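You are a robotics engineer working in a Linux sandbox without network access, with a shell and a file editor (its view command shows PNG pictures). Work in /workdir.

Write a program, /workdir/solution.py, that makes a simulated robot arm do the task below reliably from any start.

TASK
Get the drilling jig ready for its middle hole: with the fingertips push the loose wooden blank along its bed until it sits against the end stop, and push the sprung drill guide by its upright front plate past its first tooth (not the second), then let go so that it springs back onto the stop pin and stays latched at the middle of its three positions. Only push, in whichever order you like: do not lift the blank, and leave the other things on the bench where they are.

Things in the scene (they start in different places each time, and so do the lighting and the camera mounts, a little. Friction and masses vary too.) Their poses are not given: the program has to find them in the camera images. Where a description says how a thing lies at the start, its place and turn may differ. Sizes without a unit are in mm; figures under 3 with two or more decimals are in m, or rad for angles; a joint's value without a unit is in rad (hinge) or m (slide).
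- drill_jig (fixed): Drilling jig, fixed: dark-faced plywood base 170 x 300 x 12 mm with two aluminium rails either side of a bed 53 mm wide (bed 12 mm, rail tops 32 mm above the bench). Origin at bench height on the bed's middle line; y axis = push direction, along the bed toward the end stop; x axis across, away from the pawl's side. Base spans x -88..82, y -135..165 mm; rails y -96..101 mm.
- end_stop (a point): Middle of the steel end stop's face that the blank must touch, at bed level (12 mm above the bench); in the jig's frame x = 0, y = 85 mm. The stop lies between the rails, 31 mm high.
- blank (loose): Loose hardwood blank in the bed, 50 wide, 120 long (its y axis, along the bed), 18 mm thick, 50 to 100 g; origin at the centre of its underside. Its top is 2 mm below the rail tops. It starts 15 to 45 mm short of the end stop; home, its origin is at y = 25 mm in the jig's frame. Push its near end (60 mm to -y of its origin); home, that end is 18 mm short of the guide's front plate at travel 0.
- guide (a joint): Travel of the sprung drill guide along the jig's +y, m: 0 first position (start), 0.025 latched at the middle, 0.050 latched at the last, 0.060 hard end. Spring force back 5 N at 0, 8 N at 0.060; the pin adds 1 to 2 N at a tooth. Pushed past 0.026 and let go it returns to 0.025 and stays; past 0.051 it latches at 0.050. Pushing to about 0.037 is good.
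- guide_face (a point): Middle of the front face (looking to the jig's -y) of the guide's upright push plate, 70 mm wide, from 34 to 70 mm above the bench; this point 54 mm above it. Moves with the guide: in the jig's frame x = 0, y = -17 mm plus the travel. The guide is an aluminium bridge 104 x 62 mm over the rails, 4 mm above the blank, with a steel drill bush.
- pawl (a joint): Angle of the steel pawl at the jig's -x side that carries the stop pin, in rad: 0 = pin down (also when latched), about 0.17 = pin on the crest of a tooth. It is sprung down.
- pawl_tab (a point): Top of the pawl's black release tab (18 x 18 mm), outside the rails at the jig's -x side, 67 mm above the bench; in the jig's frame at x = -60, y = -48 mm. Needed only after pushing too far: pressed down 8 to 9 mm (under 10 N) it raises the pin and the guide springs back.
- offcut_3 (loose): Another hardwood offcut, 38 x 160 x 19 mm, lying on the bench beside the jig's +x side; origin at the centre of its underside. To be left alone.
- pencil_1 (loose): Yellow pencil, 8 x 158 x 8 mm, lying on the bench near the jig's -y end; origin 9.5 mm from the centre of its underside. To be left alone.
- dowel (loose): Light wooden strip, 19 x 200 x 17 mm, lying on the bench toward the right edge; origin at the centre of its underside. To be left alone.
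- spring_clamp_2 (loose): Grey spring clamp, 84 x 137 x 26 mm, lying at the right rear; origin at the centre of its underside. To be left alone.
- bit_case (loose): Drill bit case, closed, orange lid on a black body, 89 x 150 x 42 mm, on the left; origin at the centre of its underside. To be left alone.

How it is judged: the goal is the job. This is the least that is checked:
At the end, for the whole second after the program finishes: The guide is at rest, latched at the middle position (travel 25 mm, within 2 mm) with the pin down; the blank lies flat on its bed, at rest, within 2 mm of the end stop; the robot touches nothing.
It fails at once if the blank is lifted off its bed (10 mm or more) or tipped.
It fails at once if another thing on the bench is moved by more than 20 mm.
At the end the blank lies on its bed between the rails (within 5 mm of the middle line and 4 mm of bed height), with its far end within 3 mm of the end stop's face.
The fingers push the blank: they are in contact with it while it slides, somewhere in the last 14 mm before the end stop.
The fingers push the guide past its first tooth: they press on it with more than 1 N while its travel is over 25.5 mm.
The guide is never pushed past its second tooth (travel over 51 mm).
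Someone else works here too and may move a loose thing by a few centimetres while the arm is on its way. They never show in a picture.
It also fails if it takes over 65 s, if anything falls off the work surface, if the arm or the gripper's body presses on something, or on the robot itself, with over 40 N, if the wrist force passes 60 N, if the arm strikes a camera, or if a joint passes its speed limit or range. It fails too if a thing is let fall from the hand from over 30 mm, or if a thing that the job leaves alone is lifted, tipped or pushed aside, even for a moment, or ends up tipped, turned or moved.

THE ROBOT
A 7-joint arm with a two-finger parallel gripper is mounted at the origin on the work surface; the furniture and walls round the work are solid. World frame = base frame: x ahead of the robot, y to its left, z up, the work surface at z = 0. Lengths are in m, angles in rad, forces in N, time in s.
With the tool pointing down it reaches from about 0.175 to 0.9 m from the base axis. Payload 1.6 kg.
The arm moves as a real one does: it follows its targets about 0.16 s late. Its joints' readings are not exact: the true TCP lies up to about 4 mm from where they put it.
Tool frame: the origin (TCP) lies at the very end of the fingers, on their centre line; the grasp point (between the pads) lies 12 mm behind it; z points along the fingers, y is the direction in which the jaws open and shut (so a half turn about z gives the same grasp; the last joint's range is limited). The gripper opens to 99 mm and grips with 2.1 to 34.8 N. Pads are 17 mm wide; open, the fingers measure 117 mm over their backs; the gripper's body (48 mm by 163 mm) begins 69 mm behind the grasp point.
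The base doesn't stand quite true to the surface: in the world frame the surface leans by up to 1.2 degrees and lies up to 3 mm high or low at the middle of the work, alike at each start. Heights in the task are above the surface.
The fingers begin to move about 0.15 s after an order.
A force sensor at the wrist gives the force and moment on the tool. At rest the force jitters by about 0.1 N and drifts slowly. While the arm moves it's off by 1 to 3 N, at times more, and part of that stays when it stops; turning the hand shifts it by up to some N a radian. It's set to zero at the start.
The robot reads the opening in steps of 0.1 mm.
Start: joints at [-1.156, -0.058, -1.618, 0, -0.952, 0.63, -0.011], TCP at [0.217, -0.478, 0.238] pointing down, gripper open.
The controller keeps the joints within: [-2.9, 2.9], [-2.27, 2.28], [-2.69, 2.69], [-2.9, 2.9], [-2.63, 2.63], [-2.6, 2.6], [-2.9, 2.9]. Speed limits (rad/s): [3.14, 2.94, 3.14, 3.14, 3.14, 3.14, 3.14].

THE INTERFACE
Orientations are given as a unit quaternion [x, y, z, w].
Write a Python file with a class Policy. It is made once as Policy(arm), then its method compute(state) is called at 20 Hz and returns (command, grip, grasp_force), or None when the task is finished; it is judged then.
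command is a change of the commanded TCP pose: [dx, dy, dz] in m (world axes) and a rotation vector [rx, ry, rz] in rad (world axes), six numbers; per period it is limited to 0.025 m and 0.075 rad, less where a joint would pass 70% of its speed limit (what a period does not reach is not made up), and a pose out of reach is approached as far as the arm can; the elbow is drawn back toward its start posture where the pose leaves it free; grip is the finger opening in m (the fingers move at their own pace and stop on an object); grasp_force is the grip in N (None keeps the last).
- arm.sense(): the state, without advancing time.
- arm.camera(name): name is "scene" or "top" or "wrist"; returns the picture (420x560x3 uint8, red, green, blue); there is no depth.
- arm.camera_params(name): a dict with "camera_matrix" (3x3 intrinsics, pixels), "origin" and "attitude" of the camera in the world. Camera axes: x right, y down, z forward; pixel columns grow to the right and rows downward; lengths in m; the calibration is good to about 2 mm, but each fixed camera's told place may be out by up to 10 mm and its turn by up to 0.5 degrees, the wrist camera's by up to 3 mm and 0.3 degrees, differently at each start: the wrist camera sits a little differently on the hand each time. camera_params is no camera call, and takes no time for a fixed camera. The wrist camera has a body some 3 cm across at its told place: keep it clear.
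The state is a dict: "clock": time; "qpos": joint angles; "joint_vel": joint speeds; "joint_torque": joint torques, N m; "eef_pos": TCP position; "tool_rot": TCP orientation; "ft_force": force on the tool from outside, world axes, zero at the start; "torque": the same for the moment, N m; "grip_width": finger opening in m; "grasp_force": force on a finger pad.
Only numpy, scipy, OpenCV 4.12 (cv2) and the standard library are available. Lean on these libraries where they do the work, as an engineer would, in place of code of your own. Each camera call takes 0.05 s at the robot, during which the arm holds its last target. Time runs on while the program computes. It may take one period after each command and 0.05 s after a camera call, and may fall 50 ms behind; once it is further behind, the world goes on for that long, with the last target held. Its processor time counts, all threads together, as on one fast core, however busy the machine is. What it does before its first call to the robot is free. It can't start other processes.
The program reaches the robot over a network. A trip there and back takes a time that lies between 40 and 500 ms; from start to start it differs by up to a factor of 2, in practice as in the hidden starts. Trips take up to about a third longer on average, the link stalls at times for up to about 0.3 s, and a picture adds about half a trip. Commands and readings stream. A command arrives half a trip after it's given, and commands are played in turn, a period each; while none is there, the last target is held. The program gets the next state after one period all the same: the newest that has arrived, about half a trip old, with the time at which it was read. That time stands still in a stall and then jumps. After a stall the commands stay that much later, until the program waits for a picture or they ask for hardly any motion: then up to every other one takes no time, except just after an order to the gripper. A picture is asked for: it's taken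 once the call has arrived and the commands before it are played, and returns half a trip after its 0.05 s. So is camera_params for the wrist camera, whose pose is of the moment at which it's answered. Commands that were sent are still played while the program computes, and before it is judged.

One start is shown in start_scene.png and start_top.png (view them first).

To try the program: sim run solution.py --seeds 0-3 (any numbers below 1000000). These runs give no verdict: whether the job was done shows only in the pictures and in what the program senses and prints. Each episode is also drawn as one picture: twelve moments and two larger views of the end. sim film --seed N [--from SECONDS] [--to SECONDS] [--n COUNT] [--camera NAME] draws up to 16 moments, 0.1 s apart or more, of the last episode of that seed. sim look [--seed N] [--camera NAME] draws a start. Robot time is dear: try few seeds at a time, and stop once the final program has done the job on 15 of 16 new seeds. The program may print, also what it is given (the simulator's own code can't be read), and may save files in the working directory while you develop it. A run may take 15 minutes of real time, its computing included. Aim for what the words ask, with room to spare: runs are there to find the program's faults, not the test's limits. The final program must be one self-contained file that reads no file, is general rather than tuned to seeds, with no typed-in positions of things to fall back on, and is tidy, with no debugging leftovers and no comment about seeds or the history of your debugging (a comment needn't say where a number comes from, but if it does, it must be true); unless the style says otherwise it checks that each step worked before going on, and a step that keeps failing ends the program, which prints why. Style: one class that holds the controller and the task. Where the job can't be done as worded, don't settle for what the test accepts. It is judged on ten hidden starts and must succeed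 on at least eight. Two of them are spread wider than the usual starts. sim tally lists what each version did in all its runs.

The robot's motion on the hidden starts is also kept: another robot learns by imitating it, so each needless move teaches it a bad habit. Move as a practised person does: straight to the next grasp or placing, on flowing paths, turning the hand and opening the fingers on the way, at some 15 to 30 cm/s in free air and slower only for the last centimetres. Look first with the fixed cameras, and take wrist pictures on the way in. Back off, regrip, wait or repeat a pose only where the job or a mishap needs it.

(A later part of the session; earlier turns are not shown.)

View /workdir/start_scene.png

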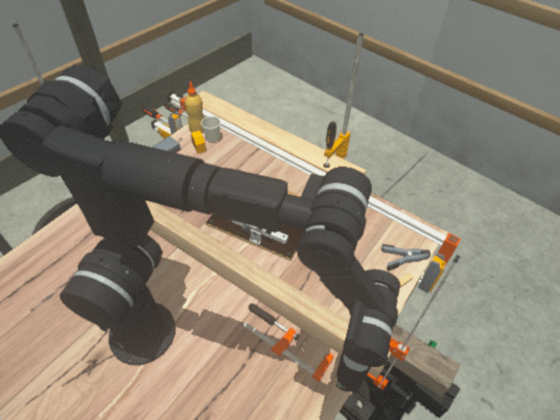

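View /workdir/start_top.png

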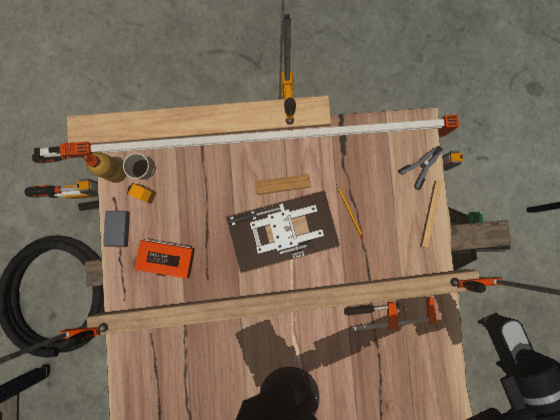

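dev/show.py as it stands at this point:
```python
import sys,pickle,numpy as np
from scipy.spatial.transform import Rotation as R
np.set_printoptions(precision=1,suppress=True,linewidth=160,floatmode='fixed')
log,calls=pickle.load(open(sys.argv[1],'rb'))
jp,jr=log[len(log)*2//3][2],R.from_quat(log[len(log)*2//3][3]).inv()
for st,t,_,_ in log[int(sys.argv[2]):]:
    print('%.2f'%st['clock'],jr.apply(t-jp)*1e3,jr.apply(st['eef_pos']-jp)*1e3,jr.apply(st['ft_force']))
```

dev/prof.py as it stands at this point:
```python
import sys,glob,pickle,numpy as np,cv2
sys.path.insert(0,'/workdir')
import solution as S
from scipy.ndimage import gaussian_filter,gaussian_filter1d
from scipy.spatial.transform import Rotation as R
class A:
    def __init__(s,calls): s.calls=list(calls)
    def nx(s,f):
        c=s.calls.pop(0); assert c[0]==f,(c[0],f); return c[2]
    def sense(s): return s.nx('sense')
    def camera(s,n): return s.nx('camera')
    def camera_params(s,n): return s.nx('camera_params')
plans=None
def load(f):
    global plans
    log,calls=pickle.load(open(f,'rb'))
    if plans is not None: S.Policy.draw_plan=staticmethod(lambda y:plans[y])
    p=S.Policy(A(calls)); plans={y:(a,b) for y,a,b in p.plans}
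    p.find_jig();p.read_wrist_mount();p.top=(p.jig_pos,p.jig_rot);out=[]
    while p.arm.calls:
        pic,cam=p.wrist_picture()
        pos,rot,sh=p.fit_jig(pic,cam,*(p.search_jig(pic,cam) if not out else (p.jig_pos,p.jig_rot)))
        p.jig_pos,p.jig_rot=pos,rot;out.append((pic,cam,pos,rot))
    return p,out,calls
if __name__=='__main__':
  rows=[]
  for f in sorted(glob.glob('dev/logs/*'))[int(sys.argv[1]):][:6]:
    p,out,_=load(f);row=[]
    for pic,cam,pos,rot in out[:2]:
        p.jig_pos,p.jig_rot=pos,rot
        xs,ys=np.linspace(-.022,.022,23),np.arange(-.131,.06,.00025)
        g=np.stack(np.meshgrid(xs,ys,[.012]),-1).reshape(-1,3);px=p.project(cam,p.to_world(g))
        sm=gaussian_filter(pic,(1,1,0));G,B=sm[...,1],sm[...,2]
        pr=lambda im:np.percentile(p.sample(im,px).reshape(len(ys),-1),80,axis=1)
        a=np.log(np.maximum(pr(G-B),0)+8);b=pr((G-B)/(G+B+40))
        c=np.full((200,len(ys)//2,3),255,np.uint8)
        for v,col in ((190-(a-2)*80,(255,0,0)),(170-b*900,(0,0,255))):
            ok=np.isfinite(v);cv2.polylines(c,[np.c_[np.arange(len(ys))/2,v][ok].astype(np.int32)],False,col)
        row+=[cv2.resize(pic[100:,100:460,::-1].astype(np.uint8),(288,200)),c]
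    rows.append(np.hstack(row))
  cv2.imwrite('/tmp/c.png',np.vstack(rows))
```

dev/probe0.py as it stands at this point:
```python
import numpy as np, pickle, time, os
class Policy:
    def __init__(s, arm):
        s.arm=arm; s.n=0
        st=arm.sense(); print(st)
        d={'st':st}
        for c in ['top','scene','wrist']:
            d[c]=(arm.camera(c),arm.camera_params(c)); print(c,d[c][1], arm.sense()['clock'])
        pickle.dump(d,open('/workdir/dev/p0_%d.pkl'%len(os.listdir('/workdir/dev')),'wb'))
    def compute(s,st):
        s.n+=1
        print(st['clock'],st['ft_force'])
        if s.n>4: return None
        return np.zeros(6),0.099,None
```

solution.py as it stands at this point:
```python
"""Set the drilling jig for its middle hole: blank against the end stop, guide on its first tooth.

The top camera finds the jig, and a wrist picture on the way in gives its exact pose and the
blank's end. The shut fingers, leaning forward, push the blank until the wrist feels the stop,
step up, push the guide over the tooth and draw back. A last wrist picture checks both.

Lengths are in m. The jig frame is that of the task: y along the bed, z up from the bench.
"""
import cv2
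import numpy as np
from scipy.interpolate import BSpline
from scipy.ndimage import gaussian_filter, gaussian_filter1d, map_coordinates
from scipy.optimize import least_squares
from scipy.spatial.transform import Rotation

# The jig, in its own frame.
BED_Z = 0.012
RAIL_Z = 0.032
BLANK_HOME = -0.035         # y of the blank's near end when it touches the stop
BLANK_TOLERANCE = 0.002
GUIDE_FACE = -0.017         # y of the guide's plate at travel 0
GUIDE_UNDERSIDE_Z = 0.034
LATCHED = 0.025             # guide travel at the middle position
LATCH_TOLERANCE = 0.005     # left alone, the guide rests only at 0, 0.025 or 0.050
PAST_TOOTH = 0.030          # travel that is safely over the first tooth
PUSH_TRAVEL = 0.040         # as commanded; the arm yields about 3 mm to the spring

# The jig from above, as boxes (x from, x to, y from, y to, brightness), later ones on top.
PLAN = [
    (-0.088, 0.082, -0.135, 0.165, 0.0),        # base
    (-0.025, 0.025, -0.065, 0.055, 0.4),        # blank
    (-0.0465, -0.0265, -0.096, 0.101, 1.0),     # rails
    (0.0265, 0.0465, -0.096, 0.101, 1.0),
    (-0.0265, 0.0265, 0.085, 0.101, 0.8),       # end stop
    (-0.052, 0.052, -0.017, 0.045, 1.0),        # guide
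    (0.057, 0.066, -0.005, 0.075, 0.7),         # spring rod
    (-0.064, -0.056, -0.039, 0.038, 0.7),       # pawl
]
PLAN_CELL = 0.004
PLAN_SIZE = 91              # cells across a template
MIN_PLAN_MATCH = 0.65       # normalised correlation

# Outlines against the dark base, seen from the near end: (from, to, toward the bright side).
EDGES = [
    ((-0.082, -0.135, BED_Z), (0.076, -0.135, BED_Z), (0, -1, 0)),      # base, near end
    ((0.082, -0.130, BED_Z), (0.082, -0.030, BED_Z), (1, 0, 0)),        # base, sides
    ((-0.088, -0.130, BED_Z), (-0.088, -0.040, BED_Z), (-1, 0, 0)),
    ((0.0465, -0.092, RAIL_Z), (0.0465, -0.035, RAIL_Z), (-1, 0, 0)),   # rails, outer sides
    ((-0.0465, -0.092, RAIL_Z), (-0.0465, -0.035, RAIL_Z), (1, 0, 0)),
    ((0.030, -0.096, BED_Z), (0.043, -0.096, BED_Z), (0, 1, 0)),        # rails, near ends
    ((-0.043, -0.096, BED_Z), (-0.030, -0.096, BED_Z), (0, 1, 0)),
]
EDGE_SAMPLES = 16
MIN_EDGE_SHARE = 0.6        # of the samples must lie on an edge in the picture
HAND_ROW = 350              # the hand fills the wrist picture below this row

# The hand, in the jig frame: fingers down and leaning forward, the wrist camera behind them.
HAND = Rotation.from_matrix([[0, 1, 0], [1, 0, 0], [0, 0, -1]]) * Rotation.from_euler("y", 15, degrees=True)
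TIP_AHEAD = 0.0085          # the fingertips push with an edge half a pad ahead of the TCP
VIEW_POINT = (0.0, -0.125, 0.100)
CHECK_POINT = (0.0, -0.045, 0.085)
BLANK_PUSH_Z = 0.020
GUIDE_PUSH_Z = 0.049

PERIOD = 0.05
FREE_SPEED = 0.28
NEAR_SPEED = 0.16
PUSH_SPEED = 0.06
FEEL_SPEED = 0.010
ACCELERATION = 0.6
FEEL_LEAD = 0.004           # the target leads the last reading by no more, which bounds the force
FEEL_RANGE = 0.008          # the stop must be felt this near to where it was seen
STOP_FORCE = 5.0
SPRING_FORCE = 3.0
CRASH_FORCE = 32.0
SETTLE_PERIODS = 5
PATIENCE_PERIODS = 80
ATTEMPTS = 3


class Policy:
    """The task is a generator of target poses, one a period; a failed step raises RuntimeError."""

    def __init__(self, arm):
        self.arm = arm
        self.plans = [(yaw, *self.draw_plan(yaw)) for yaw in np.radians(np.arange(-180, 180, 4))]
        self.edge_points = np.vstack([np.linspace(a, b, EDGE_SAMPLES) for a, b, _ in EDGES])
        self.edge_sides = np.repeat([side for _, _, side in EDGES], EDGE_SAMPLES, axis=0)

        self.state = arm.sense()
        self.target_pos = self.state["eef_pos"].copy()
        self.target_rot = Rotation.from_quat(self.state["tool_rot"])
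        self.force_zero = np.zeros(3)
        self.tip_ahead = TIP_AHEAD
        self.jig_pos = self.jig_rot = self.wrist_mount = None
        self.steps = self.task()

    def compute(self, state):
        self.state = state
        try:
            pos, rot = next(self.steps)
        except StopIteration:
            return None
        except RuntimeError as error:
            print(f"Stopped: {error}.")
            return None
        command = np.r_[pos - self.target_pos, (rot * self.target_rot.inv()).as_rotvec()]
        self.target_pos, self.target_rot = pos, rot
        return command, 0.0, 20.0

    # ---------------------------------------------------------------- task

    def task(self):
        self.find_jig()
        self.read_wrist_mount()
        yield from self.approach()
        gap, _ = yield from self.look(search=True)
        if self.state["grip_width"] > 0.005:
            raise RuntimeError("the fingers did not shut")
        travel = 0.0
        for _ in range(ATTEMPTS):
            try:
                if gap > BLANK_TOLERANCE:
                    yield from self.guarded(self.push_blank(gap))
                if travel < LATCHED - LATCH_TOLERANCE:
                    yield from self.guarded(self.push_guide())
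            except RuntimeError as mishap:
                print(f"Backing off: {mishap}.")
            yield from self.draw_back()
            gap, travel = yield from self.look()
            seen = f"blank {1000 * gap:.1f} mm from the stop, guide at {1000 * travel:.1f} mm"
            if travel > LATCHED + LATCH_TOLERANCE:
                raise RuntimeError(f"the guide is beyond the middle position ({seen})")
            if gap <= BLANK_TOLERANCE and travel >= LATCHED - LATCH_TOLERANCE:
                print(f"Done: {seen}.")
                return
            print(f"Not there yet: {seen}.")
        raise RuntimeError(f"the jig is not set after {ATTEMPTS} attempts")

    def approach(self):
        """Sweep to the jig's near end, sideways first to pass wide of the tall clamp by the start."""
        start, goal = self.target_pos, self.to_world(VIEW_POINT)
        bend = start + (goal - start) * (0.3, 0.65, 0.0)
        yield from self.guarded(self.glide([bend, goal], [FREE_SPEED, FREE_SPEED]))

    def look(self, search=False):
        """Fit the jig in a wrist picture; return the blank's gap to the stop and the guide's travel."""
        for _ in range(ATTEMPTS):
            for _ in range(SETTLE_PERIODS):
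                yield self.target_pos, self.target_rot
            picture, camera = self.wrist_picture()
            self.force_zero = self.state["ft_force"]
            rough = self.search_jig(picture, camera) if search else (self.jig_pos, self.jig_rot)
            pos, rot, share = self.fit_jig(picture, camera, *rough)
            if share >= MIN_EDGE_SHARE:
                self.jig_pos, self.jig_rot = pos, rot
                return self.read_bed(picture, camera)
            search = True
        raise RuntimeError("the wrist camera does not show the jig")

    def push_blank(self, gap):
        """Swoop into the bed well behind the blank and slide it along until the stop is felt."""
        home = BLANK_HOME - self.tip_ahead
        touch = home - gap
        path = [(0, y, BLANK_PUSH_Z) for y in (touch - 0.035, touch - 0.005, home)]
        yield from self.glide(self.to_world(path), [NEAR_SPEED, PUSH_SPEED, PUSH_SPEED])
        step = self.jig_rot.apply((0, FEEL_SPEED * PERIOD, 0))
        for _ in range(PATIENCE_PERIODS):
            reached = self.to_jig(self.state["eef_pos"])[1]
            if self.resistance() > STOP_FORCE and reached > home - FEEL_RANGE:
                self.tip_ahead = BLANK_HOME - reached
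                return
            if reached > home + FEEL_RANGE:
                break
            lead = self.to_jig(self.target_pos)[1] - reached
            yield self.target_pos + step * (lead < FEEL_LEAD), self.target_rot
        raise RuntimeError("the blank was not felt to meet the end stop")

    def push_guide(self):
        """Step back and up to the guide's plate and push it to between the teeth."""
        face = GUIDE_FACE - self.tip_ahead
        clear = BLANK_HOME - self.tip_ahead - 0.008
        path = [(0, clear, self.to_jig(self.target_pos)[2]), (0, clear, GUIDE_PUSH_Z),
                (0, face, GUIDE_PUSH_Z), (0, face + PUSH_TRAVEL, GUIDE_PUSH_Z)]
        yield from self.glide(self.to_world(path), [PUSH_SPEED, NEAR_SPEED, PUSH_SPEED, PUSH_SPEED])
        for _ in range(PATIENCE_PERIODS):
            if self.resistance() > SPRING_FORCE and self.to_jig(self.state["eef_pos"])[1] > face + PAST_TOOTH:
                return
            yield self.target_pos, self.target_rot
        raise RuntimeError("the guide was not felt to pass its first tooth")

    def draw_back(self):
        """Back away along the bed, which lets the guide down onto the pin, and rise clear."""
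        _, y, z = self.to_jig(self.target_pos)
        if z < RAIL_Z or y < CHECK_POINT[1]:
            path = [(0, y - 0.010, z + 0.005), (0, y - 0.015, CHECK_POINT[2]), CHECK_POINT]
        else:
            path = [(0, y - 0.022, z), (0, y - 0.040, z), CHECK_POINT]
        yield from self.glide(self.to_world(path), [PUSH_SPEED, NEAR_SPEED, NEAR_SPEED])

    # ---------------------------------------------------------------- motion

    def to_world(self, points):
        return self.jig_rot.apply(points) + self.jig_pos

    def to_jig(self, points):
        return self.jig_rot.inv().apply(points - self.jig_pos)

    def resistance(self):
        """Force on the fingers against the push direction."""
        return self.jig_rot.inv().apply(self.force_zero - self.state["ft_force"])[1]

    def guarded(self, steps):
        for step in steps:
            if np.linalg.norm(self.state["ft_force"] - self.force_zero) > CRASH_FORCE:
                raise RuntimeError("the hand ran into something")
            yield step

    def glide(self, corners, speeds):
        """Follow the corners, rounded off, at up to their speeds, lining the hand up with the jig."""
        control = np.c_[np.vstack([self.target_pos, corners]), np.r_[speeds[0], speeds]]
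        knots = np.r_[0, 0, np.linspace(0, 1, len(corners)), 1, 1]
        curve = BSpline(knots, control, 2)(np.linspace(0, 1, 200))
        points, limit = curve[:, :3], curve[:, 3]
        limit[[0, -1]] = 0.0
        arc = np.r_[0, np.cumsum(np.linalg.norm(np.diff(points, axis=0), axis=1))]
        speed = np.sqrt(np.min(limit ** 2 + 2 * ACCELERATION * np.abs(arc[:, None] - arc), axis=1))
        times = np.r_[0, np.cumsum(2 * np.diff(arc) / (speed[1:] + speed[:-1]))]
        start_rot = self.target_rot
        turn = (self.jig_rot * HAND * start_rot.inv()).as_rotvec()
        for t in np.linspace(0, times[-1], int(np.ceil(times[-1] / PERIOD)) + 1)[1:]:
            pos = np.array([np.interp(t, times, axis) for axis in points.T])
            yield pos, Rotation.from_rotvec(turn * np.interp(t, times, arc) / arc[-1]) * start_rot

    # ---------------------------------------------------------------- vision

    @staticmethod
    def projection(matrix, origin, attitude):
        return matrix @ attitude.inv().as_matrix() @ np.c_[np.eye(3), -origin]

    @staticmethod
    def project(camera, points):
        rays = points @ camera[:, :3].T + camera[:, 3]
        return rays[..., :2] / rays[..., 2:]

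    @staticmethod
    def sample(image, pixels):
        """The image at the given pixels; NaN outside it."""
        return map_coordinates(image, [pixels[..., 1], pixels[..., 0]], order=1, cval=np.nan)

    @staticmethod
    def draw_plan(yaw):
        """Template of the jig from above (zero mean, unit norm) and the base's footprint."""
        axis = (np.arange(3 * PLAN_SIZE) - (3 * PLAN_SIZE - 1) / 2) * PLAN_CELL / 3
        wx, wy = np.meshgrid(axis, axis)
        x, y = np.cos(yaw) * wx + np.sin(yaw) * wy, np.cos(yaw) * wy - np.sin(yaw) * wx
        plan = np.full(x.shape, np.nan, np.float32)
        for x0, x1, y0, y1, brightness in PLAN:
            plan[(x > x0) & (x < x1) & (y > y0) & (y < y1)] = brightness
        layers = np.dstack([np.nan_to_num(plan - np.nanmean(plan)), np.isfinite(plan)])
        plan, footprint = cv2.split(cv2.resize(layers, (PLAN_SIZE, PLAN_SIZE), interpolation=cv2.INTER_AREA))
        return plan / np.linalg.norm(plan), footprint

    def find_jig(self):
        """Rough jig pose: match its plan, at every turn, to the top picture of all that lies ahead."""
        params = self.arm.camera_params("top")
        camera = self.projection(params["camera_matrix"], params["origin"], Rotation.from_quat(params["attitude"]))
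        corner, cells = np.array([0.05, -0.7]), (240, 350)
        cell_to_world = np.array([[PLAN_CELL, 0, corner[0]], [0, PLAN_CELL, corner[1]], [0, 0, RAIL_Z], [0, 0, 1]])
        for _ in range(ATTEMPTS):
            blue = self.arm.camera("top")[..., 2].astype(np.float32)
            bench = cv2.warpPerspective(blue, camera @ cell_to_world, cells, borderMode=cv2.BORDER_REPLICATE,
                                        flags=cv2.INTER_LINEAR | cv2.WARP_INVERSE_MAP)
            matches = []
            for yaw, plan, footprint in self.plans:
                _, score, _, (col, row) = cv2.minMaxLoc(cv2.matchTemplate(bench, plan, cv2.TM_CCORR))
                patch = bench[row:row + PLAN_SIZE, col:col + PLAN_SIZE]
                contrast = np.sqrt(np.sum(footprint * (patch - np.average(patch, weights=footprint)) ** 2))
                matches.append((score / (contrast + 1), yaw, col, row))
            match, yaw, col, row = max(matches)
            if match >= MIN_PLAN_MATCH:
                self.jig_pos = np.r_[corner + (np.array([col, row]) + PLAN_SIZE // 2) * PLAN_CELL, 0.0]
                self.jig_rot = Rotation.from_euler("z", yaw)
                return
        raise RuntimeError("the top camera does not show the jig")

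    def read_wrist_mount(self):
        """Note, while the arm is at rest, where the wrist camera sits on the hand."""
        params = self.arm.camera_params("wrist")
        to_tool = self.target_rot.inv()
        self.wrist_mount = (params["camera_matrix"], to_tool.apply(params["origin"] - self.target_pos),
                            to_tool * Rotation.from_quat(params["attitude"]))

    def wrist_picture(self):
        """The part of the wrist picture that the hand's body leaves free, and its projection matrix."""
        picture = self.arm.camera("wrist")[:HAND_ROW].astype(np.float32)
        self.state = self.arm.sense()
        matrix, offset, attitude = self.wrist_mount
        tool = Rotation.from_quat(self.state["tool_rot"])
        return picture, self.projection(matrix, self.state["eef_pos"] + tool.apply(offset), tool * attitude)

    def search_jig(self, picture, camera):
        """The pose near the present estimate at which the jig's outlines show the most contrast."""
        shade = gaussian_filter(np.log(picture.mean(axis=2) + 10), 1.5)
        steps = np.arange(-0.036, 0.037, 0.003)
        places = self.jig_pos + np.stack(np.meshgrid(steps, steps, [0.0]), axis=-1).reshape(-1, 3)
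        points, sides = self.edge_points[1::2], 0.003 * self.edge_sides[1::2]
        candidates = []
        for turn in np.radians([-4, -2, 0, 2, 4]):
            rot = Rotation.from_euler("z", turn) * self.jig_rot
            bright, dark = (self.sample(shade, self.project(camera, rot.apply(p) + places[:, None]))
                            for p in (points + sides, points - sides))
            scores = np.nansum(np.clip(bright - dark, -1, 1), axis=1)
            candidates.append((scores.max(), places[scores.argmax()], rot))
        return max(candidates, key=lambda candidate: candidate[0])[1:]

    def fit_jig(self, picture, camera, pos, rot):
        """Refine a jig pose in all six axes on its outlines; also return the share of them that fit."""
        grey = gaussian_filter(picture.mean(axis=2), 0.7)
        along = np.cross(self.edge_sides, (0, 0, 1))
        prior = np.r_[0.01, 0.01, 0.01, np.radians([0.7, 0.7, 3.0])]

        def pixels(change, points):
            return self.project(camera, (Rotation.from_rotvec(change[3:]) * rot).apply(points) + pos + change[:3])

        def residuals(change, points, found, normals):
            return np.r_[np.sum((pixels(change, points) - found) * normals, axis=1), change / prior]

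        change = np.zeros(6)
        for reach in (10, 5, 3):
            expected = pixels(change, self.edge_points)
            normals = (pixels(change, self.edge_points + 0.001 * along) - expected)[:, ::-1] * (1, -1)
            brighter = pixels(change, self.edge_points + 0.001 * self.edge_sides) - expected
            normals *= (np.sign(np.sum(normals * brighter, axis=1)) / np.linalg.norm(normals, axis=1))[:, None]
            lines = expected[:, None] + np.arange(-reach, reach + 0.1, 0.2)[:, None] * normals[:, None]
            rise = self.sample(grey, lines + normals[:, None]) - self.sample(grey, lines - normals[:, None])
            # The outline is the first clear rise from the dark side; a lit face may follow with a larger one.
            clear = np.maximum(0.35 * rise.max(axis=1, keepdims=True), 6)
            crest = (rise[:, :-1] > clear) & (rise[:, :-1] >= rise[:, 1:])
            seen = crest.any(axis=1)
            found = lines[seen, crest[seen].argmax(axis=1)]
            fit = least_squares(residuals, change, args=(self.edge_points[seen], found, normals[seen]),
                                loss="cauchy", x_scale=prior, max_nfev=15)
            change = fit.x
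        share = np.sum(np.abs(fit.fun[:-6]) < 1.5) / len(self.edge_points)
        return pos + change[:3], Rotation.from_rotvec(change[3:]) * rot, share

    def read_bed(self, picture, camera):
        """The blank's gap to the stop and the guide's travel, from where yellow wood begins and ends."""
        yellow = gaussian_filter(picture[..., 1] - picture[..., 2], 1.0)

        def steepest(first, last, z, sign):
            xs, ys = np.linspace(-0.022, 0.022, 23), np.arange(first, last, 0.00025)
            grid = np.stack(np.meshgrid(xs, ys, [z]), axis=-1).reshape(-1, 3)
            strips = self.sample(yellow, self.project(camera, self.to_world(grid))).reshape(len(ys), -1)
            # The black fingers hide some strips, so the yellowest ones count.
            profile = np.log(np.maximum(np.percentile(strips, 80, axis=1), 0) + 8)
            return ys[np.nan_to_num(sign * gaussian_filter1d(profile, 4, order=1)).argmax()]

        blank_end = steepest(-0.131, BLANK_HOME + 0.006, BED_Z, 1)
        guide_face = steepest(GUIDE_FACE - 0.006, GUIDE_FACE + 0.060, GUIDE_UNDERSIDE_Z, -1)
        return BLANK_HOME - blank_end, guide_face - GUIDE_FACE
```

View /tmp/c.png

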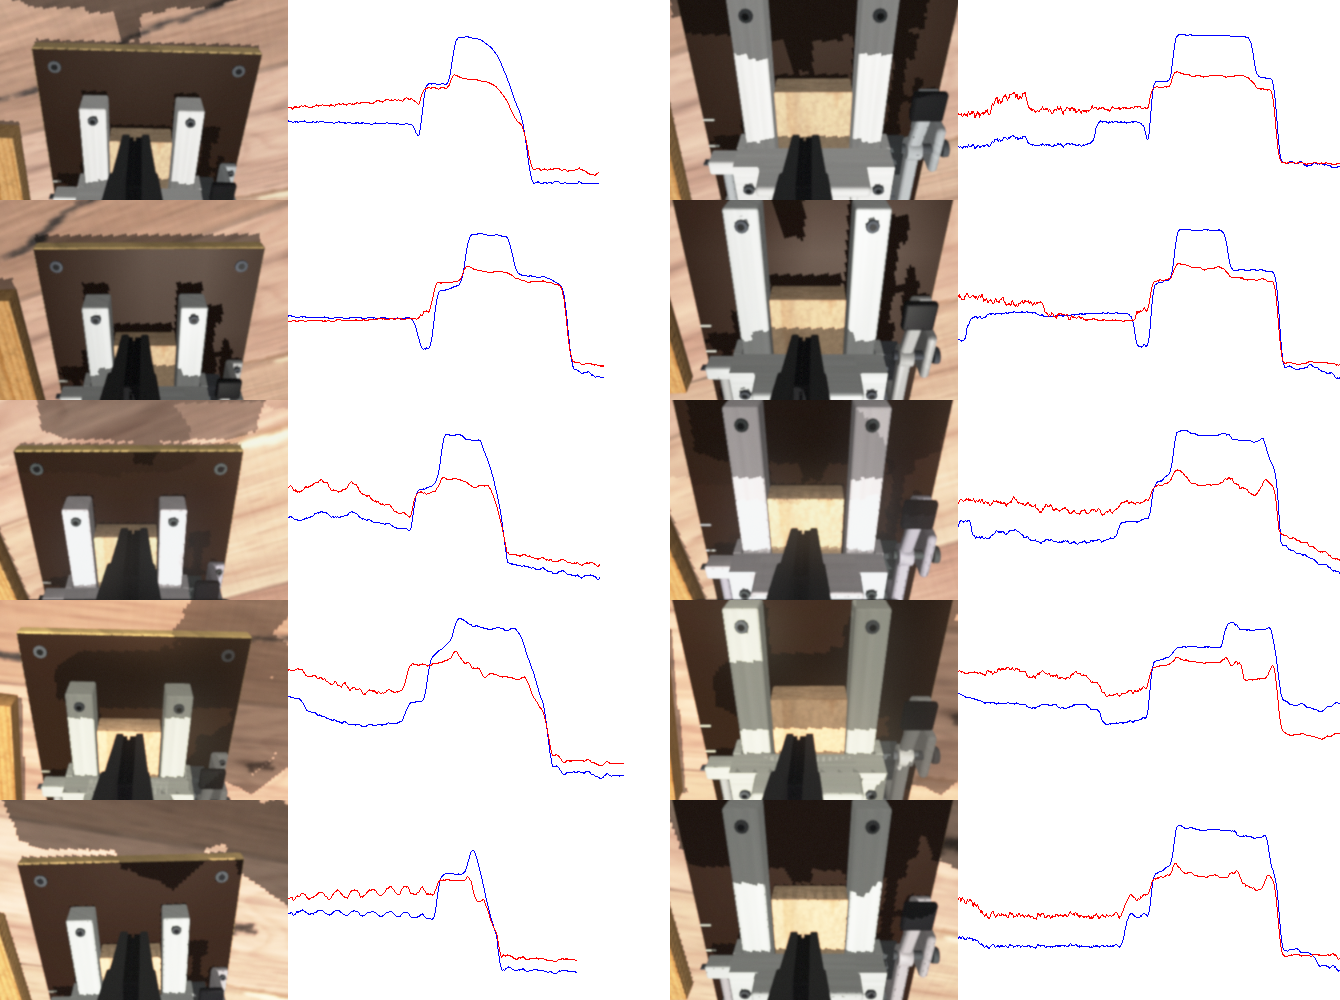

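```bash
cd /workdir; python3 - <<'E'
s=open('dev/prof.py').read()
s=s.replace("a=np.log(np.maximum(pr(G-B),0)+8);b=pr((G-B)/(G+B+40))",
"""col=lambda x,y0,y1,z:np.median([[p.sample(sm[...,k],p.project(cam,p.to_world(np.linspace((sx*x,y0,z),(sx*x,y1,z),20)))) for k in range(3)] for sx in (-1,1)],axis=(0,2))
        rail=col(.0365,-.075,-.035,.032);base=col(.03,-.128,-.105,.012)
        n=np.cross(base,rail);n/=np.linalg.norm(n)*np.sign(n[1]);print(rail.round(),base.round(),n.round(2))
        w=sm@n
        a=np.log(np.maximum(pr(w),0)+3)+1.5;b=pr(w/(sm.mean(2)+20))*1.5""")
open('dev/prof.py','w').write(s)
E
python3 dev/prof.py 0
```

View /tmp/c.png

```text
[235. 235. 232.] [63. 48. 39.] [-0.29  0.8  -0.52]
[243. 243. 241.] [27. 20. 15.] [-0.36  0.81 -0.45]
[234. 235. 233.] [81. 65. 56.] [-0.29  0.8  -0.52]
[241. 242. 240.] [66. 49. 39.] [-0.3   0.81 -0.51]
[243. 245. 245.] [61. 43. 33.] [-0.28  0.8  -0.52]
[162. 156. 155.] [34. 24. 18.] [-0.3   0.81 -0.5 ]
[244. 243. 232.] [51. 38. 28.] [-0.32  0.8  -0.5 ]
[154. 154. 140.] [74. 53. 39.] [-0.26  0.78 -0.57]
[246. 246. 243.] [72. 51. 41.] [-0.26  0.8  -0.55]
[121. 122. 118.] [31. 21. 17.] [-0.21  0.78 -0.59]
```

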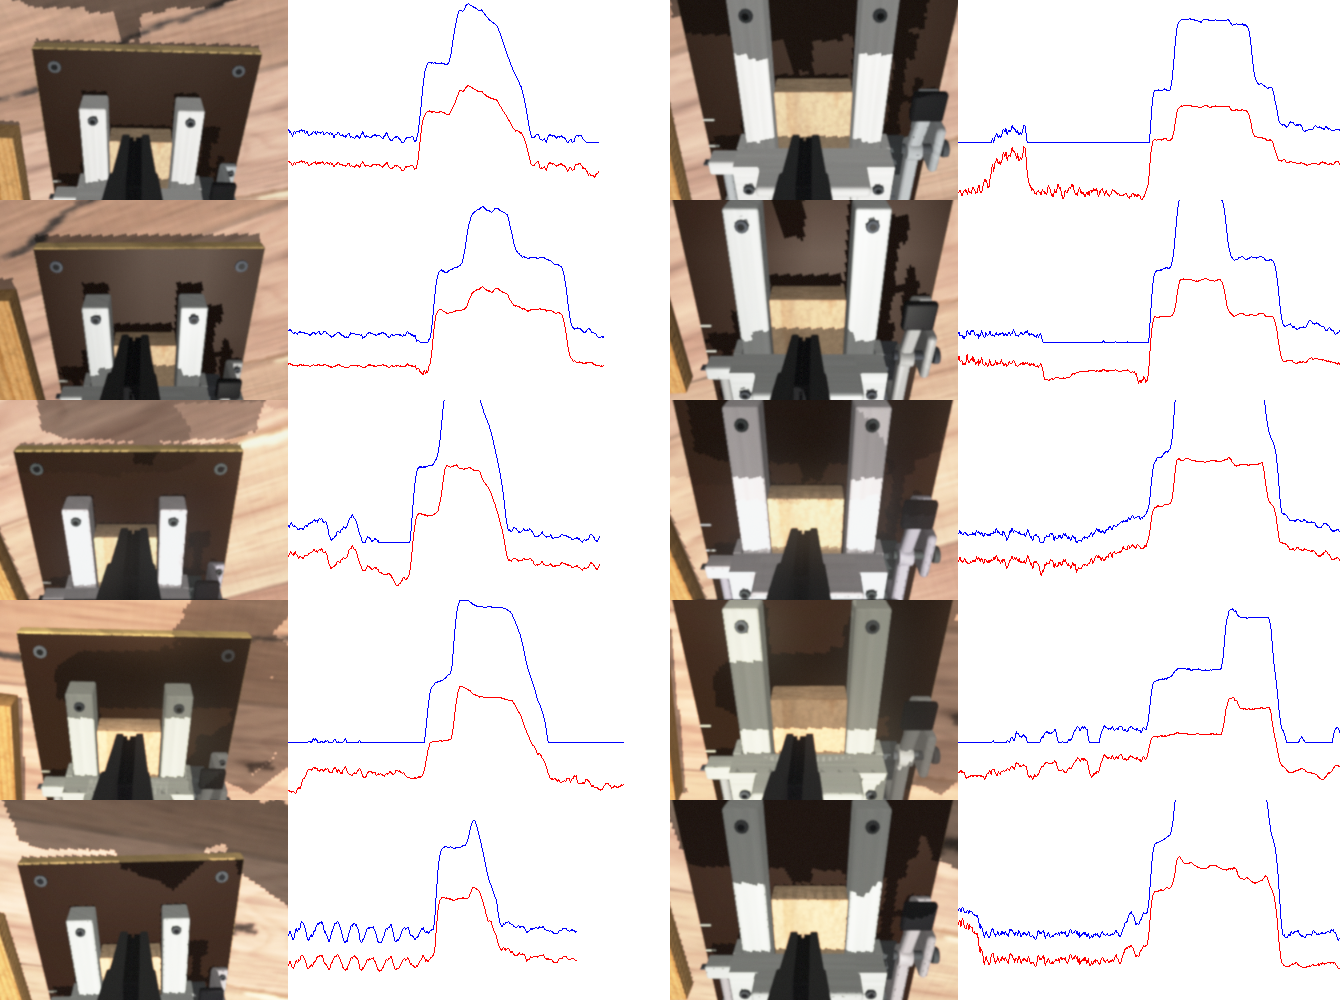

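```bash
cd /workdir; python3 - <<'E'
s=open('solution.py').read()
i=s.index("    def read_bed(")
s=s[:i]+'''    def read_bed(self, picture, camera):
        """The blank's gap to the stop and the guide's travel, from where wood begins and ends; or None."""
        colours = cv2.split(cv2.GaussianBlur(picture, (0, 0), 1.0))

        def strips(image, xs, ys, z):
            grid = np.stack(np.meshgrid(xs, ys, [z]), axis=-1).reshape(-1, 3)
            return self.sample(image, self.project(camera, self.to_world(grid))).reshape(len(ys), -1)

        # Wood stands out on the colour axis on which base and aluminium are both zero, lit or shaded.
        base = [np.nanmedian(strips(c, (-0.03, 0.03), np.linspace(-0.128, -0.105, 20), BED_Z)) for c in colours]
        rail = [np.nanmedian(strips(c, (-0.0365, 0.0365), np.linspace(-0.075, -0.035, 20), RAIL_Z)) for c in colours]
        axis = np.cross(rail, base)
        wood = np.dstack(colours) @ (axis * np.sign(axis[1]) / np.linalg.norm(axis))

        def wood_span(z):
            ys = np.arange(-0.131, 0.045, 0.00025)
            # The black fingers hide some strips of the bed, so the woodiest ones count.
            profile = np.percentile(np.nan_to_num(strips(wood, np.linspace(-0.022, 0.022, 23), ys, z)), 85, axis=1)
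            evidence = np.cumsum(np.clip(profile - WOOD_LEVEL, -WOOD_LEVEL, WOOD_LEVEL))
            last = np.argmax(evidence - np.minimum.accumulate(evidence))
            return ys[np.argmin(evidence[:last + 1])], ys[last]

        blank_end, hidden_from = wood_span(BED_Z)
        if hidden_from - blank_end < 0.008:
            return None
        return BLANK_HOME - blank_end, wood_span(GUIDE_UNDERSIDE_Z)[1] - GUIDE_FACE
'''
s=s.replace("from scipy.ndimage import gaussian_filter, gaussian_filter1d, map_coordinates","from scipy.ndimage import gaussian_filter, map_coordinates")
s=s.replace("""HAND_ROW = 350 ""","""WOOD_LEVEL = 2.0            # grey levels on the colour axis of read_bed
HAND_ROW = 350 """)
s=s.replace("TIP_AHEAD = 0.0085          # the fingertips push with an edge half a pad ahead of the TCP","TIP_AHEAD = 0.011           # how far the pushing edge leads the TCP, until the stop is felt")
s=s.replace("VIEW_POINT = (0.0, -0.125, 0.100)","VIEW_POINT = (0.0, -0.120, 0.100)")
s=s.replace("""                return self.read_bed(picture, camera)
            search = True
        raise RuntimeError("the wrist camera does not show the jig")""","""                reading = self.read_bed(picture, camera)
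                if reading is not None:
                    return reading
            search = True
        raise RuntimeError("the wrist camera does not show the jig with the blank in its bed")""")
open('solution.py','w').write(s)
E
cat > dev/stress.py <<'E'
import sys,glob,numpy as np
sys.path.insert(0,'/workdir/dev')
from prof import *
rng=np.random.default_rng(0);np.set_printoptions(precision=1,suppress=True,linewidth=170)
for f in sorted(glob.glob('dev/logs/*'))[int(sys.argv[1]):]:
    p,out,calls=load(f)
    for k,(pic,cam,pos,rot) in enumerate(out):
        p.jig_pos,p.jig_rot=pos,rot;b0=np.array(p.read_bed(pic,cam));E=[]
        for t in range(12):
            im=np.clip(pic*rng.uniform(.6,1.2)*rng.uniform(.92,1.08,3)+rng.normal(0,2,pic.shape),0,255).astype(np.float32)
            if k==0:
                p.jig_pos=pos+np.r_[rng.uniform(-.027,.027,2),rng.uniform(-.002,.009)];p.jig_rot=R.from_euler('z',rot.as_rotvec()[2]+np.radians(rng.uniform(-3,3)))
                g=p.search_jig(im,cam)
            else: g=pos+rng.uniform(-.003,.003,3),rot
            a,b,sh=p.fit_jig(im,cam,*g);p.jig_pos,p.jig_rot=a,b
            bed=p.read_bed(im,cam) or (9,9)
            E.append(np.r_[(p.to_world((0,-.04,.02))-rot.apply((0,-.04,.02))-pos)*1e3,(np.array(bed)-b0)*1e3,100-100*sh])
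        print(f[9:12],k,b0*1e3,'max err xyz,gap,travel,%miss',np.abs(E).max(0))
E
python3 dev/stress.py 0
```

```text
000 0 [29.5 -9.5] max err xyz,gap,travel,%miss [0.1 0.  0.2 0.8 1.8 0. ]
000 1 [-1.  25.3] max err xyz,gap,travel,%miss [ 0.1  0.1  0.1  9.5 36.5 15.2]
001 0 [23.   1.5] max err xyz,gap,travel,%miss [ 0.1  0.   0.1 73.  16.5  0. ]
001 1 [-0.5 26.3] max err xyz,gap,travel,%miss [ 0.1  0.1  0.1  0.5 35.5  1.8]
002 0 [ 33.5 -22.2] max err xyz,gap,travel,%miss [0.1 0.1 0.1 0.8 5.5 1.8]
002 1 [ 0.5 26.8] max err xyz,gap,travel,%miss [ 0.   0.   0.1 13.5  1.8  0. ]
003 0 [25.7 -4.5] max err xyz,gap,travel,%miss [ 0.1  0.1  0.1  1.8 33.3  0. ]
003 1 [-0.  25.5] max err xyz,gap,travel,%miss [0.1 0.1 0.1 0.8 0.8 0. ]
004 0 [ 22.5 -26. ] max err xyz,gap,travel,%miss [0.  0.1 0.1 0.8 2.5 0. ]
004 1 [ 0.7 26.3] max err xyz,gap,travel,%miss [0.1 0.1 0.1 2.3 0.8 0. ]
```

```bash
cd /workdir; python3 - <<'E'
s=open('solution.py').read()
i=s.index("        # Wood stands out");j=s.index("            evidence =")
s=s[:i]+'''        def mean_colour(xs, ys, z):
            return [np.nanmean(strips(channel, np.r_[-xs, xs], ys, z)) for channel in colours]

        # Wood stands out on the colour axis on which base and aluminium are both zero, lit or shaded.
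        base = mean_colour(np.linspace(0.030, 0.064, 18), np.linspace(-0.129, -0.101, 15), BED_Z)
        rail = mean_colour(np.linspace(0.032, 0.041, 5), np.linspace(-0.076, -0.030, 24), RAIL_Z)
        axis = np.cross(rail, base)
        wood = np.dstack(colours) @ (axis * np.sign(axis[1]) / np.linalg.norm(axis))

        def wood_span(z):
            ys = np.arange(-0.131, 0.045, 0.00025)
            bed = np.nan_to_num(strips(wood, np.linspace(-0.023, 0.023, 48), ys, z))
            # The black fingers hide some of six lanes along the bed, so the woodiest two count.
            profile = np.sort(bed.reshape(len(ys), 6, -1).mean(axis=2))[:, -2:].mean(axis=1)
'''+s[j:]
open('solution.py','w').write(s)
E
python3 dev/stress.py 0
```

```text
000 0 [29.5 -2. ] max err xyz,gap,travel,%miss [0.1 0.  0.2 0.8 8.  0. ]
000 1 [-0.3 26. ] max err xyz,gap,travel,%miss [ 0.1  0.1  0.1  0.5 35.8 15.2]
001 0 [23.   1.3] max err xyz,gap,travel,%miss [ 0.1  0.   0.1  0.5 16.8  0. ]
001 1 [-0.5 26.3] max err xyz,gap,travel,%miss [ 0.1  0.1  0.1  0.5 35.5  1.8]
002 0 [33.5 -7. ] max err xyz,gap,travel,%miss [0.1 0.1 0.1 0.5 2.5 1.8]
002 1 [ 0.2 26.3] max err xyz,gap,travel,%miss [0.  0.  0.1 0.5 0.8 0. ]
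003 0 [27.  -1.5] max err xyz,gap,travel,%miss [ 0.1  0.1  0.1  0.8 29.8  0. ]
003 1 [-0.  25.8] max err xyz,gap,travel,%miss [0.1 0.1 0.1 0.8 2.8 0. ]
004 0 [ 22.2 -14.5] max err xyz,gap,travel,%miss [0.  0.1 0.1 0.8 6.8 0. ]
004 1 [ 0.5 26.3] max err xyz,gap,travel,%miss [0.1 0.1 0.1 0.5 1.  0. ]
```

```bash
cd /workdir; python3 - <<'E'
s=open('solution.py').read()
i=s.index("    def read_bed(")
s=s[:i]+'''    def patch(self, image, camera, xs, ys, z):
        """The image on a level grid in the jig frame, one row for each y."""
        grid = np.stack(np.meshgrid(xs, ys, [z]), axis=-1).reshape(-1, 3)
        return self.sample(image, self.project(camera, self.to_world(grid))).reshape(len(ys), -1)

    def bed_profile(self, image, camera, ys, z):
        """The image along the bed. The black fingers hide some of its six lanes, so the top two count."""
        bed = np.nan_to_num(self.patch(image, camera, np.linspace(-0.023, 0.023, 48), ys, z))
        return np.sort(bed.reshape(len(ys), 6, -1).mean(axis=2))[:, -2:].mean(axis=1)

    def read_gap(self, picture, camera):
        """The blank's gap to the stop, from where wood begins along the bed; None if there is none."""
        def mean_colour(xs, ys, z):
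            return [np.nanmean(self.patch(channel, camera, np.r_[-xs, xs], ys, z)) for channel in cv2.split(picture)]

        # Wood stands out on the colour axis on which base and aluminium are both zero, lit or shaded.
        base = mean_colour(np.linspace(0.030, 0.064, 18), np.linspace(-0.129, -0.101, 15), BED_Z)
        rail = mean_colour(np.linspace(0.032, 0.041, 5), np.linspace(-0.076, -0.030, 24), RAIL_Z)
        axis = np.cross(rail, base)
        wood = gaussian_filter(picture @ (axis * np.sign(axis[1]) / np.linalg.norm(axis)), 1.0)
        ys = np.arange(-0.131, GUIDE_FACE, 0.00025)
        excess = self.bed_profile(wood, camera, ys, BED_Z) - WOOD_LEVEL
        evidence = np.cumsum(np.clip(excess, -WOOD_LEVEL, WOOD_LEVEL))
        last = np.argmax(evidence - np.minimum.accumulate(evidence))
        first = np.argmin(evidence[:last + 1])
        return BLANK_HOME - ys[first] if ys[last] - ys[first] > 0.008 else None

    def read_travel(self, picture, camera):
        """The guide's travel, from where the blank's warm colour ends under the grey plate."""
        red, _, blue = cv2.split(cv2.GaussianBlur(picture, (0, 0), 1.0))
        travels = np.arange(-0.008, 0.062, 0.00025)
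        warmth = self.bed_profile((red - blue) / (red + blue + 40), camera, GUIDE_FACE + travels, GUIDE_UNDERSIDE_Z)
        return travels[gaussian_filter1d(warmth, 4, order=1).argmin()]
'''
s=s.replace("import gaussian_filter, map","import gaussian_filter, gaussian_filter1d, map")
s=s.replace("""                reading = self.read_bed(picture, camera)
                if reading is not None:
                    return reading
""","""                gap = self.read_gap(picture, camera)
                if gap is not None:
                    return gap, self.read_travel(picture, camera)
""").replace("colour axis of read_bed","colour axis of read_gap")
open('solution.py','w').write(s)
s=open('dev/stress.py').read()
s=s.replace("p.read_bed(pic,cam)","rb(p,pic,cam)").replace("p.read_bed(im,cam) or (9,9)","rb(p,im,cam)").replace("rng=","rb=lambda p,i,c:(p.read_gap(i,c) if p.read_gap(i,c) is not None else 9,p.read_travel(i,c))\nrng=",1)
open('dev/stress.py','w').write(s)
s=open('dev/wrap.txt').read()
s=s.replace("def read_bed","def read_gap").replace("super().read_bed","super().read_gap").replace("print('bed'","print('gap'")
open('dev/wrap.txt','w').write(s)
E
python3 dev/stress.py 0
# dev-only episode: touch the bed to measure the true finger height, then force both retry branches
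cat > dev/fault.txt <<'E'
_Q=Policy
class Policy(_Q):
    nb=0;ng=0
    def push_blank(s,gap):
        s.nb+=1
        if s.nb>1:
            yield from super().push_blank(gap); return
        yield from s.glide(s.to_world([(0,-.112,.05),(0,-.112,.019)]),[.1,.05])
        for i in range(200):
            z=s.to_jig(s.state['eef_pos'])[2]
            if s.state['ft_force'][2]-s.force_zero[2]>3: print('bed touched at TCP z %.1f'%(z*1e3)); break
            yield s.target_pos-[0,0,.0002],s.target_rot
        raise RuntimeError('injected')
    def push_guide(s):
        global PUSH_TRAVEL,PATIENCE_PERIODS
        s.ng+=1; PUSH_TRAVEL=.018 if s.ng==1 else .040
        yield from super().push_guide()
E
cat solution.py dev/wrap.txt dev/fault.txt > dev/fault.py; sim run dev/fault.py --seeds 5-6
```

```text
000 0 [29.5  1. ] max err xyz,gap,travel,%miss [ 0.1  0.   0.2  0.8 15.   0. ]
000 1 [-0.3 25.5] max err xyz,gap,travel,%miss [ 0.1  0.1  0.1  0.5  0.  15.2]
001 0 [23.  1.] max err xyz,gap,travel,%miss [0.1 0.  0.1 0.5 0.3 0. ]
001 1 [-0.3 26. ] max err xyz,gap,travel,%miss [0.1 0.1 0.1 0.5 0.3 1.8]
002 0 [33.5 15.5] max err xyz,gap,travel,%miss [ 0.1  0.1  0.1  0.8 21.3  1.8]
002 1 [ 0.2 25.3] max err xyz,gap,travel,%miss [0.  0.  0.1 0.5 0.3 0. ]
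003 0 [27.   0.3] max err xyz,gap,travel,%miss [0.1 0.1 0.1 0.8 0.3 0. ]
003 1 [-0.  25.8] max err xyz,gap,travel,%miss [0.1 0.1 0.1 0.5 0.3 0. ]
004 0 [22.2  5.8] max err xyz,gap,travel,%miss [ 0.   0.1  0.1  0.8 12.   0. ]
004 1 [ 0.5 25.5] max err xyz,gap,travel,%miss [0.1 0.1 0.1 0.5 0.3 0. ]
seed 5: ran (21.98 s, 0.12 s of it while the program computed)
  peaks (forces smoothed over 0.04 s; joint_speed as a share of its limit): {'wrist_N': 15.66, 'joint_speed': 0.24}
  printed:
    fit t=3.61 [554.1  -8.2  -8.1] [ 0.5  0.1 -6. ] share 0.99 moved [ 4.1  3.8 -8.1]
    gap 33.7 tip 11.0
    bed touched at TCP z 18.9
    Backing off: injected.
    fit t=7.72 [552.9  -8.6  -7.2] [ 1.   0.1 -6. ] share 1.00 moved [-1.2 -0.4  0.8]
    gap 33.5 tip 11.0
    Not there yet: blank 33.5 mm from the stop, guide at 1.0 mm.
    Backing off: the guide was not felt to pass its first tooth.
    fit t=17.17 [552.3  -8.9  -7.6] [ 1.1  0.1 -6. ] share 1.00 moved [-0.6 -0.3 -0.4]
    gap -0.3 tip 8.4
    Not there yet: blank -0.3 mm from the stop, guide at 1.0 mm.
    fit t=20.53 [552.6  -8.9  -6.8] [ 1.3  0.1 -6. ] share 1.00 moved [0.3 0.  0.8]
    gap -0.0 tip 8.4
    Done: blank -0.0 mm from the stop, guide at 25.8 mm.
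    /workdir/dev/logs/006_1604.pkl
seed 6: ran (22.1 s, 0.08 s of it while the program computed)
  peaks (forces smoothed over 0.04 s; joint_speed as a share of its limit): {'wrist_N': 11.19, 'joint_speed': 0.19}
  printed:
    fit t=3.83 [4.591e+02 1.644e+02 2.000e-01] [ 1.1 -0.4 22.8] share 1.00 moved [1.1 8.4 0.2]
    gap 32.0 tip 11.0
    bed touched at TCP z 14.4
    Backing off: injected.
    fit t=8.66 [457.4 163.3  -0. ] [ 1.4 -0.1 22.7] share 1.00 moved [-1.7 -1.1 -0.3]
    gap 32.0 tip 11.0
    Not there yet: blank 32.0 mm from the stop, guide at 0.5 mm.
    Backing off: the guide was not felt to pass its first tooth.
    fit t=17.59 [ 4.570e+02  1.628e+02 -2.000e-01] [ 1.4 -0.1 22.7] share 1.00 moved [-0.5 -0.5 -0.2]
    gap -0.0 tip 9.7
    Not there yet: blank -0.0 mm from the stop, guide at 0.8 mm.
    fit t=20.71 [4.578e+02 1.629e+02 1.000e-01] [ 1.4 -0.2 22.6] share 0.98 moved [0.8 0.  0.3]
    gap -0.0 tip 9.7
    Done: blank -0.0 mm from the stop, guide at 26.0 mm.
    /workdir/dev/logs/005_1605.pkl
seed 5 drawn, picture: /workdir/pics/film_9_5.png
seed 6 drawn, picture: /workdir/pics/film_9_6.png
2 run
```

```bash
cd /workdir; python3 dev/show.py dev/logs/006* 75 | head -32; echo; python3 dev/show.py dev/logs/002* 68 | head -36
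```

```text
4.88 [   1.1 -111.3   19.2] [  -0.3 -113.2   50.2] [-0.4  0.2 -0.2]
4.93 [   1.1 -111.3   19.0] [   0.0 -112.8   46.4] [-0.1 -0.1  0.1]
4.98 [   1.1 -111.3   18.8] [   0.3 -112.5   42.7] [ 0.0 -0.3  0.2]
5.03 [   1.1 -111.4   18.6] [   0.5 -112.2   39.0] [0.7 0.3 0.1]
5.08 [   1.1 -111.4   18.4] [   0.7 -112.0   35.5] [0.4 0.5 0.2]
5.13 [   1.1 -111.4   18.2] [   0.8 -111.8   32.2] [ 1.0 -0.4  0.5]
5.18 [   1.1 -111.4   18.0] [   0.9 -111.7   29.0] [ 0.8 -0.7  0.6]
5.23 [   1.1 -111.4   17.8] [   0.9 -111.6   26.0] [ 0.7 -0.5  0.4]
5.28 [   1.1 -111.4   17.6] [   0.9 -111.5   23.4] [ 0.8 -0.6  0.0]
5.33 [   1.1 -111.4   17.4] [   0.8 -111.4   21.4] [ 0.9 -0.3 -0.5]
5.38 [   1.1 -111.4   17.2] [   0.7 -111.4   20.1] [ 0.7 -0.2 -0.4]
5.43 [   1.1 -111.4   17.0] [   0.8 -111.4   19.5] [ 0.7 -0.5 -0.2]
5.48 [   1.1 -111.4   16.8] [   0.8 -111.4   19.3] [ 0.1 -0.8  1.2]
5.53 [   1.1 -111.4   16.6] [   0.9 -111.4   19.2] [-0.2 -0.8  1.6]
5.58 [   1.1 -111.4   16.4] [   0.9 -111.4   19.2] [-0.5 -0.7  2.0]
5.62 [   1.1 -112.0   16.8] [   0.9 -111.4   19.2] [-0.9 -1.0  2.9]
5.67 [   1.1 -113.8   18.1] [   0.9 -111.4   19.1] [-1.5 -1.2  5.0]
5.72 [   1.1 -115.8   20.5] [   0.9 -111.4   19.0] [-1.9 -1.4  7.9]
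5.76 [   1.1 -117.4   23.2] [   0.9 -111.4   18.9] [-2.2 -1.8  9.2]
5.83 [   1.1 -118.7   26.3] [   0.9 -111.4   18.9] [-2.7 -2.1 11.0]
5.88 [   1.1 -119.9   29.7] [   0.9 -111.4   18.8] [-2.9 -2.1 12.2]
5.93 [   1.1 -120.8   33.4] [   0.9 -111.4   18.8] [-3.3 -2.4 13.6]
5.97 [   1.1 -121.7   37.5] [   0.9 -111.4   18.8] [-3.4 -2.5 14.6]
6.03 [   1.1 -122.4   41.8] [   0.9 -111.4   18.7] [-3.8 -2.5 15.0]
6.08 [   1.1 -122.9   46.5] [   0.9 -111.4   18.8] [-3.7 -0.7 12.7]
6.12 [   1.1 -123.4   51.6] [   0.9 -111.5   18.9] [-2.3  1.7  8.1]
6.17 [   1.1 -123.5   57.2] [   0.9 -111.9   19.2] [-0.0  2.0  2.2]
6.23 [   1.1 -122.0   62.9] [   1.5 -113.9   20.1] [ 0.6 -0.5 -0.4]
6.28 [   1.1 -118.6   68.3] [   1.3 -115.8   21.9] [ 0.1 -0.4 -0.4]
6.33 [   1.1 -113.4   72.7] [   1.0 -117.4   24.7] [ 0.1 -0.4 -0.3]
6.38 [   1.1 -107.2   76.1] [   1.1 -118.8   28.2] [ 0.4 -0.1 -0.4]
6.43 [   1.1 -100.3   78.7] [   1.3 -120.1   32.2] [ 0.5 -0.2 -0.4]

4.43 [ -1.2 -95.2  30.2] [  -8.8 -126.4  103.2] [0.3 0.2 0.5]
4.48 [ -0.6 -91.3  25.0] [  -8.1 -125.4  100.6] [-0.2  0.3 -0.0]
4.53 [ -0.1 -86.7  21.0] [  -7.5 -124.1   97.2] [0.1 0.7 0.3]
4.54 [ -0.0 -81.4  20.0] [  -7.3 -123.5   95.5] [-0.1  1.0 -0.2]
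4.61 [ -0.0 -76.7  20.0] [  -6.8 -120.7   87.5] [0.3 0.7 0.3]
4.68 [ -0.0 -72.5  20.0] [  -6.4 -116.9   76.8] [ 0.6  0.3 -0.5]
4.72 [ -0.0 -68.6  20.0] [  -6.1 -114.7   70.7] [ 0.5  0.5 -0.1]
4.77 [ -0.0 -65.0  20.0] [  -5.7 -112.4   64.7] [ 0.7 -0.3  0.4]
4.83 [ -0.0 -61.6  20.0] [  -4.8 -108.5   55.4] [0.4 1.1 1.0]
4.87 [  0.0 -58.4  20.0] [  -4.2 -106.5   51.0] [0.4 1.7 0.9]
4.92 [  0.0 -55.3  20.0] [  -3.3 -102.9   43.6] [-0.2  0.9  0.3]
4.97 [  0.0 -52.2  20.0] [ -2.5 -99.5  37.6] [-0.3  0.5 -0.3]
5.03 [ -0.0 -49.3  20.0] [ -1.7 -95.3  31.2] [-0.2  0.7 -0.5]
5.08 [ -0.0 -46.3  20.0] [ -1.4 -91.2  26.5] [ 0.0  1.9 -0.3]
5.13 [ -0.0 -44.2  20.0] [ -1.6 -86.8  22.9] [-0.1  1.2 -0.6]
5.17 [ -0.0 -43.5  20.0] [ -1.8 -83.8  21.3] [ 0.2  1.0 -0.9]
5.22 [ -0.0 -43.5  20.0] [ -1.7 -78.6  20.0] [ 0.3  0.7 -0.6]
5.27 [ -0.0 -43.5  20.0] [ -1.1 -75.0  20.0] [0.5 0.1 0.3]
5.32 [ -0.0 -43.5  20.0] [ -0.4 -70.9  20.3] [ 0.1  0.4 -0.1]
5.34 [ -0.0 -43.5  20.0] [ -0.1 -68.9  20.6] [-0.5  0.0 -0.4]
5.42 [ -0.0 -43.5  20.0] [  0.4 -62.9  21.0] [-0.4  0.3 -0.2]
5.48 [ -0.0 -43.5  20.0] [  0.4 -59.0  21.0] [ 0.2  0.0 -0.3]
5.53 [ -0.0 -43.5  20.0] [  0.4 -55.9  20.8] [-0.1  0.1 -0.3]
5.58 [ -0.0 -43.5  20.0] [  0.5 -52.9  20.7] [0.1 0.8 0.4]
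5.62 [ -0.0 -43.5  20.0] [  0.5 -50.5  20.6] [-0.1  0.5  0.1]
5.67 [ -0.0 -43.5  20.0] [  0.4 -47.9  20.4] [0.2 0.3 0.6]
5.72 [  0.0 -44.2  20.0] [  0.3 -46.6  20.2] [-0.7 -9.8  6.7]
5.78 [ -0.0 -46.3  20.3] [  0.3 -46.5  20.2] [ -1.7 -10.6   7.0]
5.83 [ -0.0 -49.1  21.3] [  0.3 -46.5  20.2] [ -1.8 -11.3   6.7]
5.88 [ -0.0 -51.6  23.4] [  0.3 -46.5  20.2] [ -1.9 -11.9   7.2]
5.92 [ -0.0 -53.4  26.6] [  0.3 -46.5  20.2] [ -2.0 -12.2   7.4]
5.97 [  0.0 -54.4  30.9] [  0.3 -46.5  20.2] [ -2.0 -12.2   7.5]
6.02 [  0.0 -54.5  36.0] [  0.3 -46.5  20.2] [ -2.0 -12.2   7.6]
6.05 [ -0.0 -53.4  41.8] [  0.3 -46.5  20.2] [ -2.0 -12.2   7.4]
6.13 [  0.0 -49.6  46.9] [  0.3 -46.6  20.3] [-2.1 -7.9  5.2]
6.18 [ -0.0 -43.8  48.9] [  0.5 -46.8  20.4] [-0.9 -3.3  0.1]
Traceback (most recent call last):
  File "/workdir/dev/show.py", line 7, in <module>
    print('%.2f'%st['clock'],jr.apply(t-jp)*1e3,jr.apply(st['eef_pos']-jp)*1e3,jr.apply(st['ft_force']))
    ~~~~~^^^^^^^^^^^^^^^^^^^^^^^^^^^^^^^^^^^^^^^^^^^^^^^^^^^^^^^^^^^^^^^^^^^^^^^^^^^^^^^^^^^^^^^^^^^^^^^
BrokenPipeError: [Errno 32] Broken pipe
```

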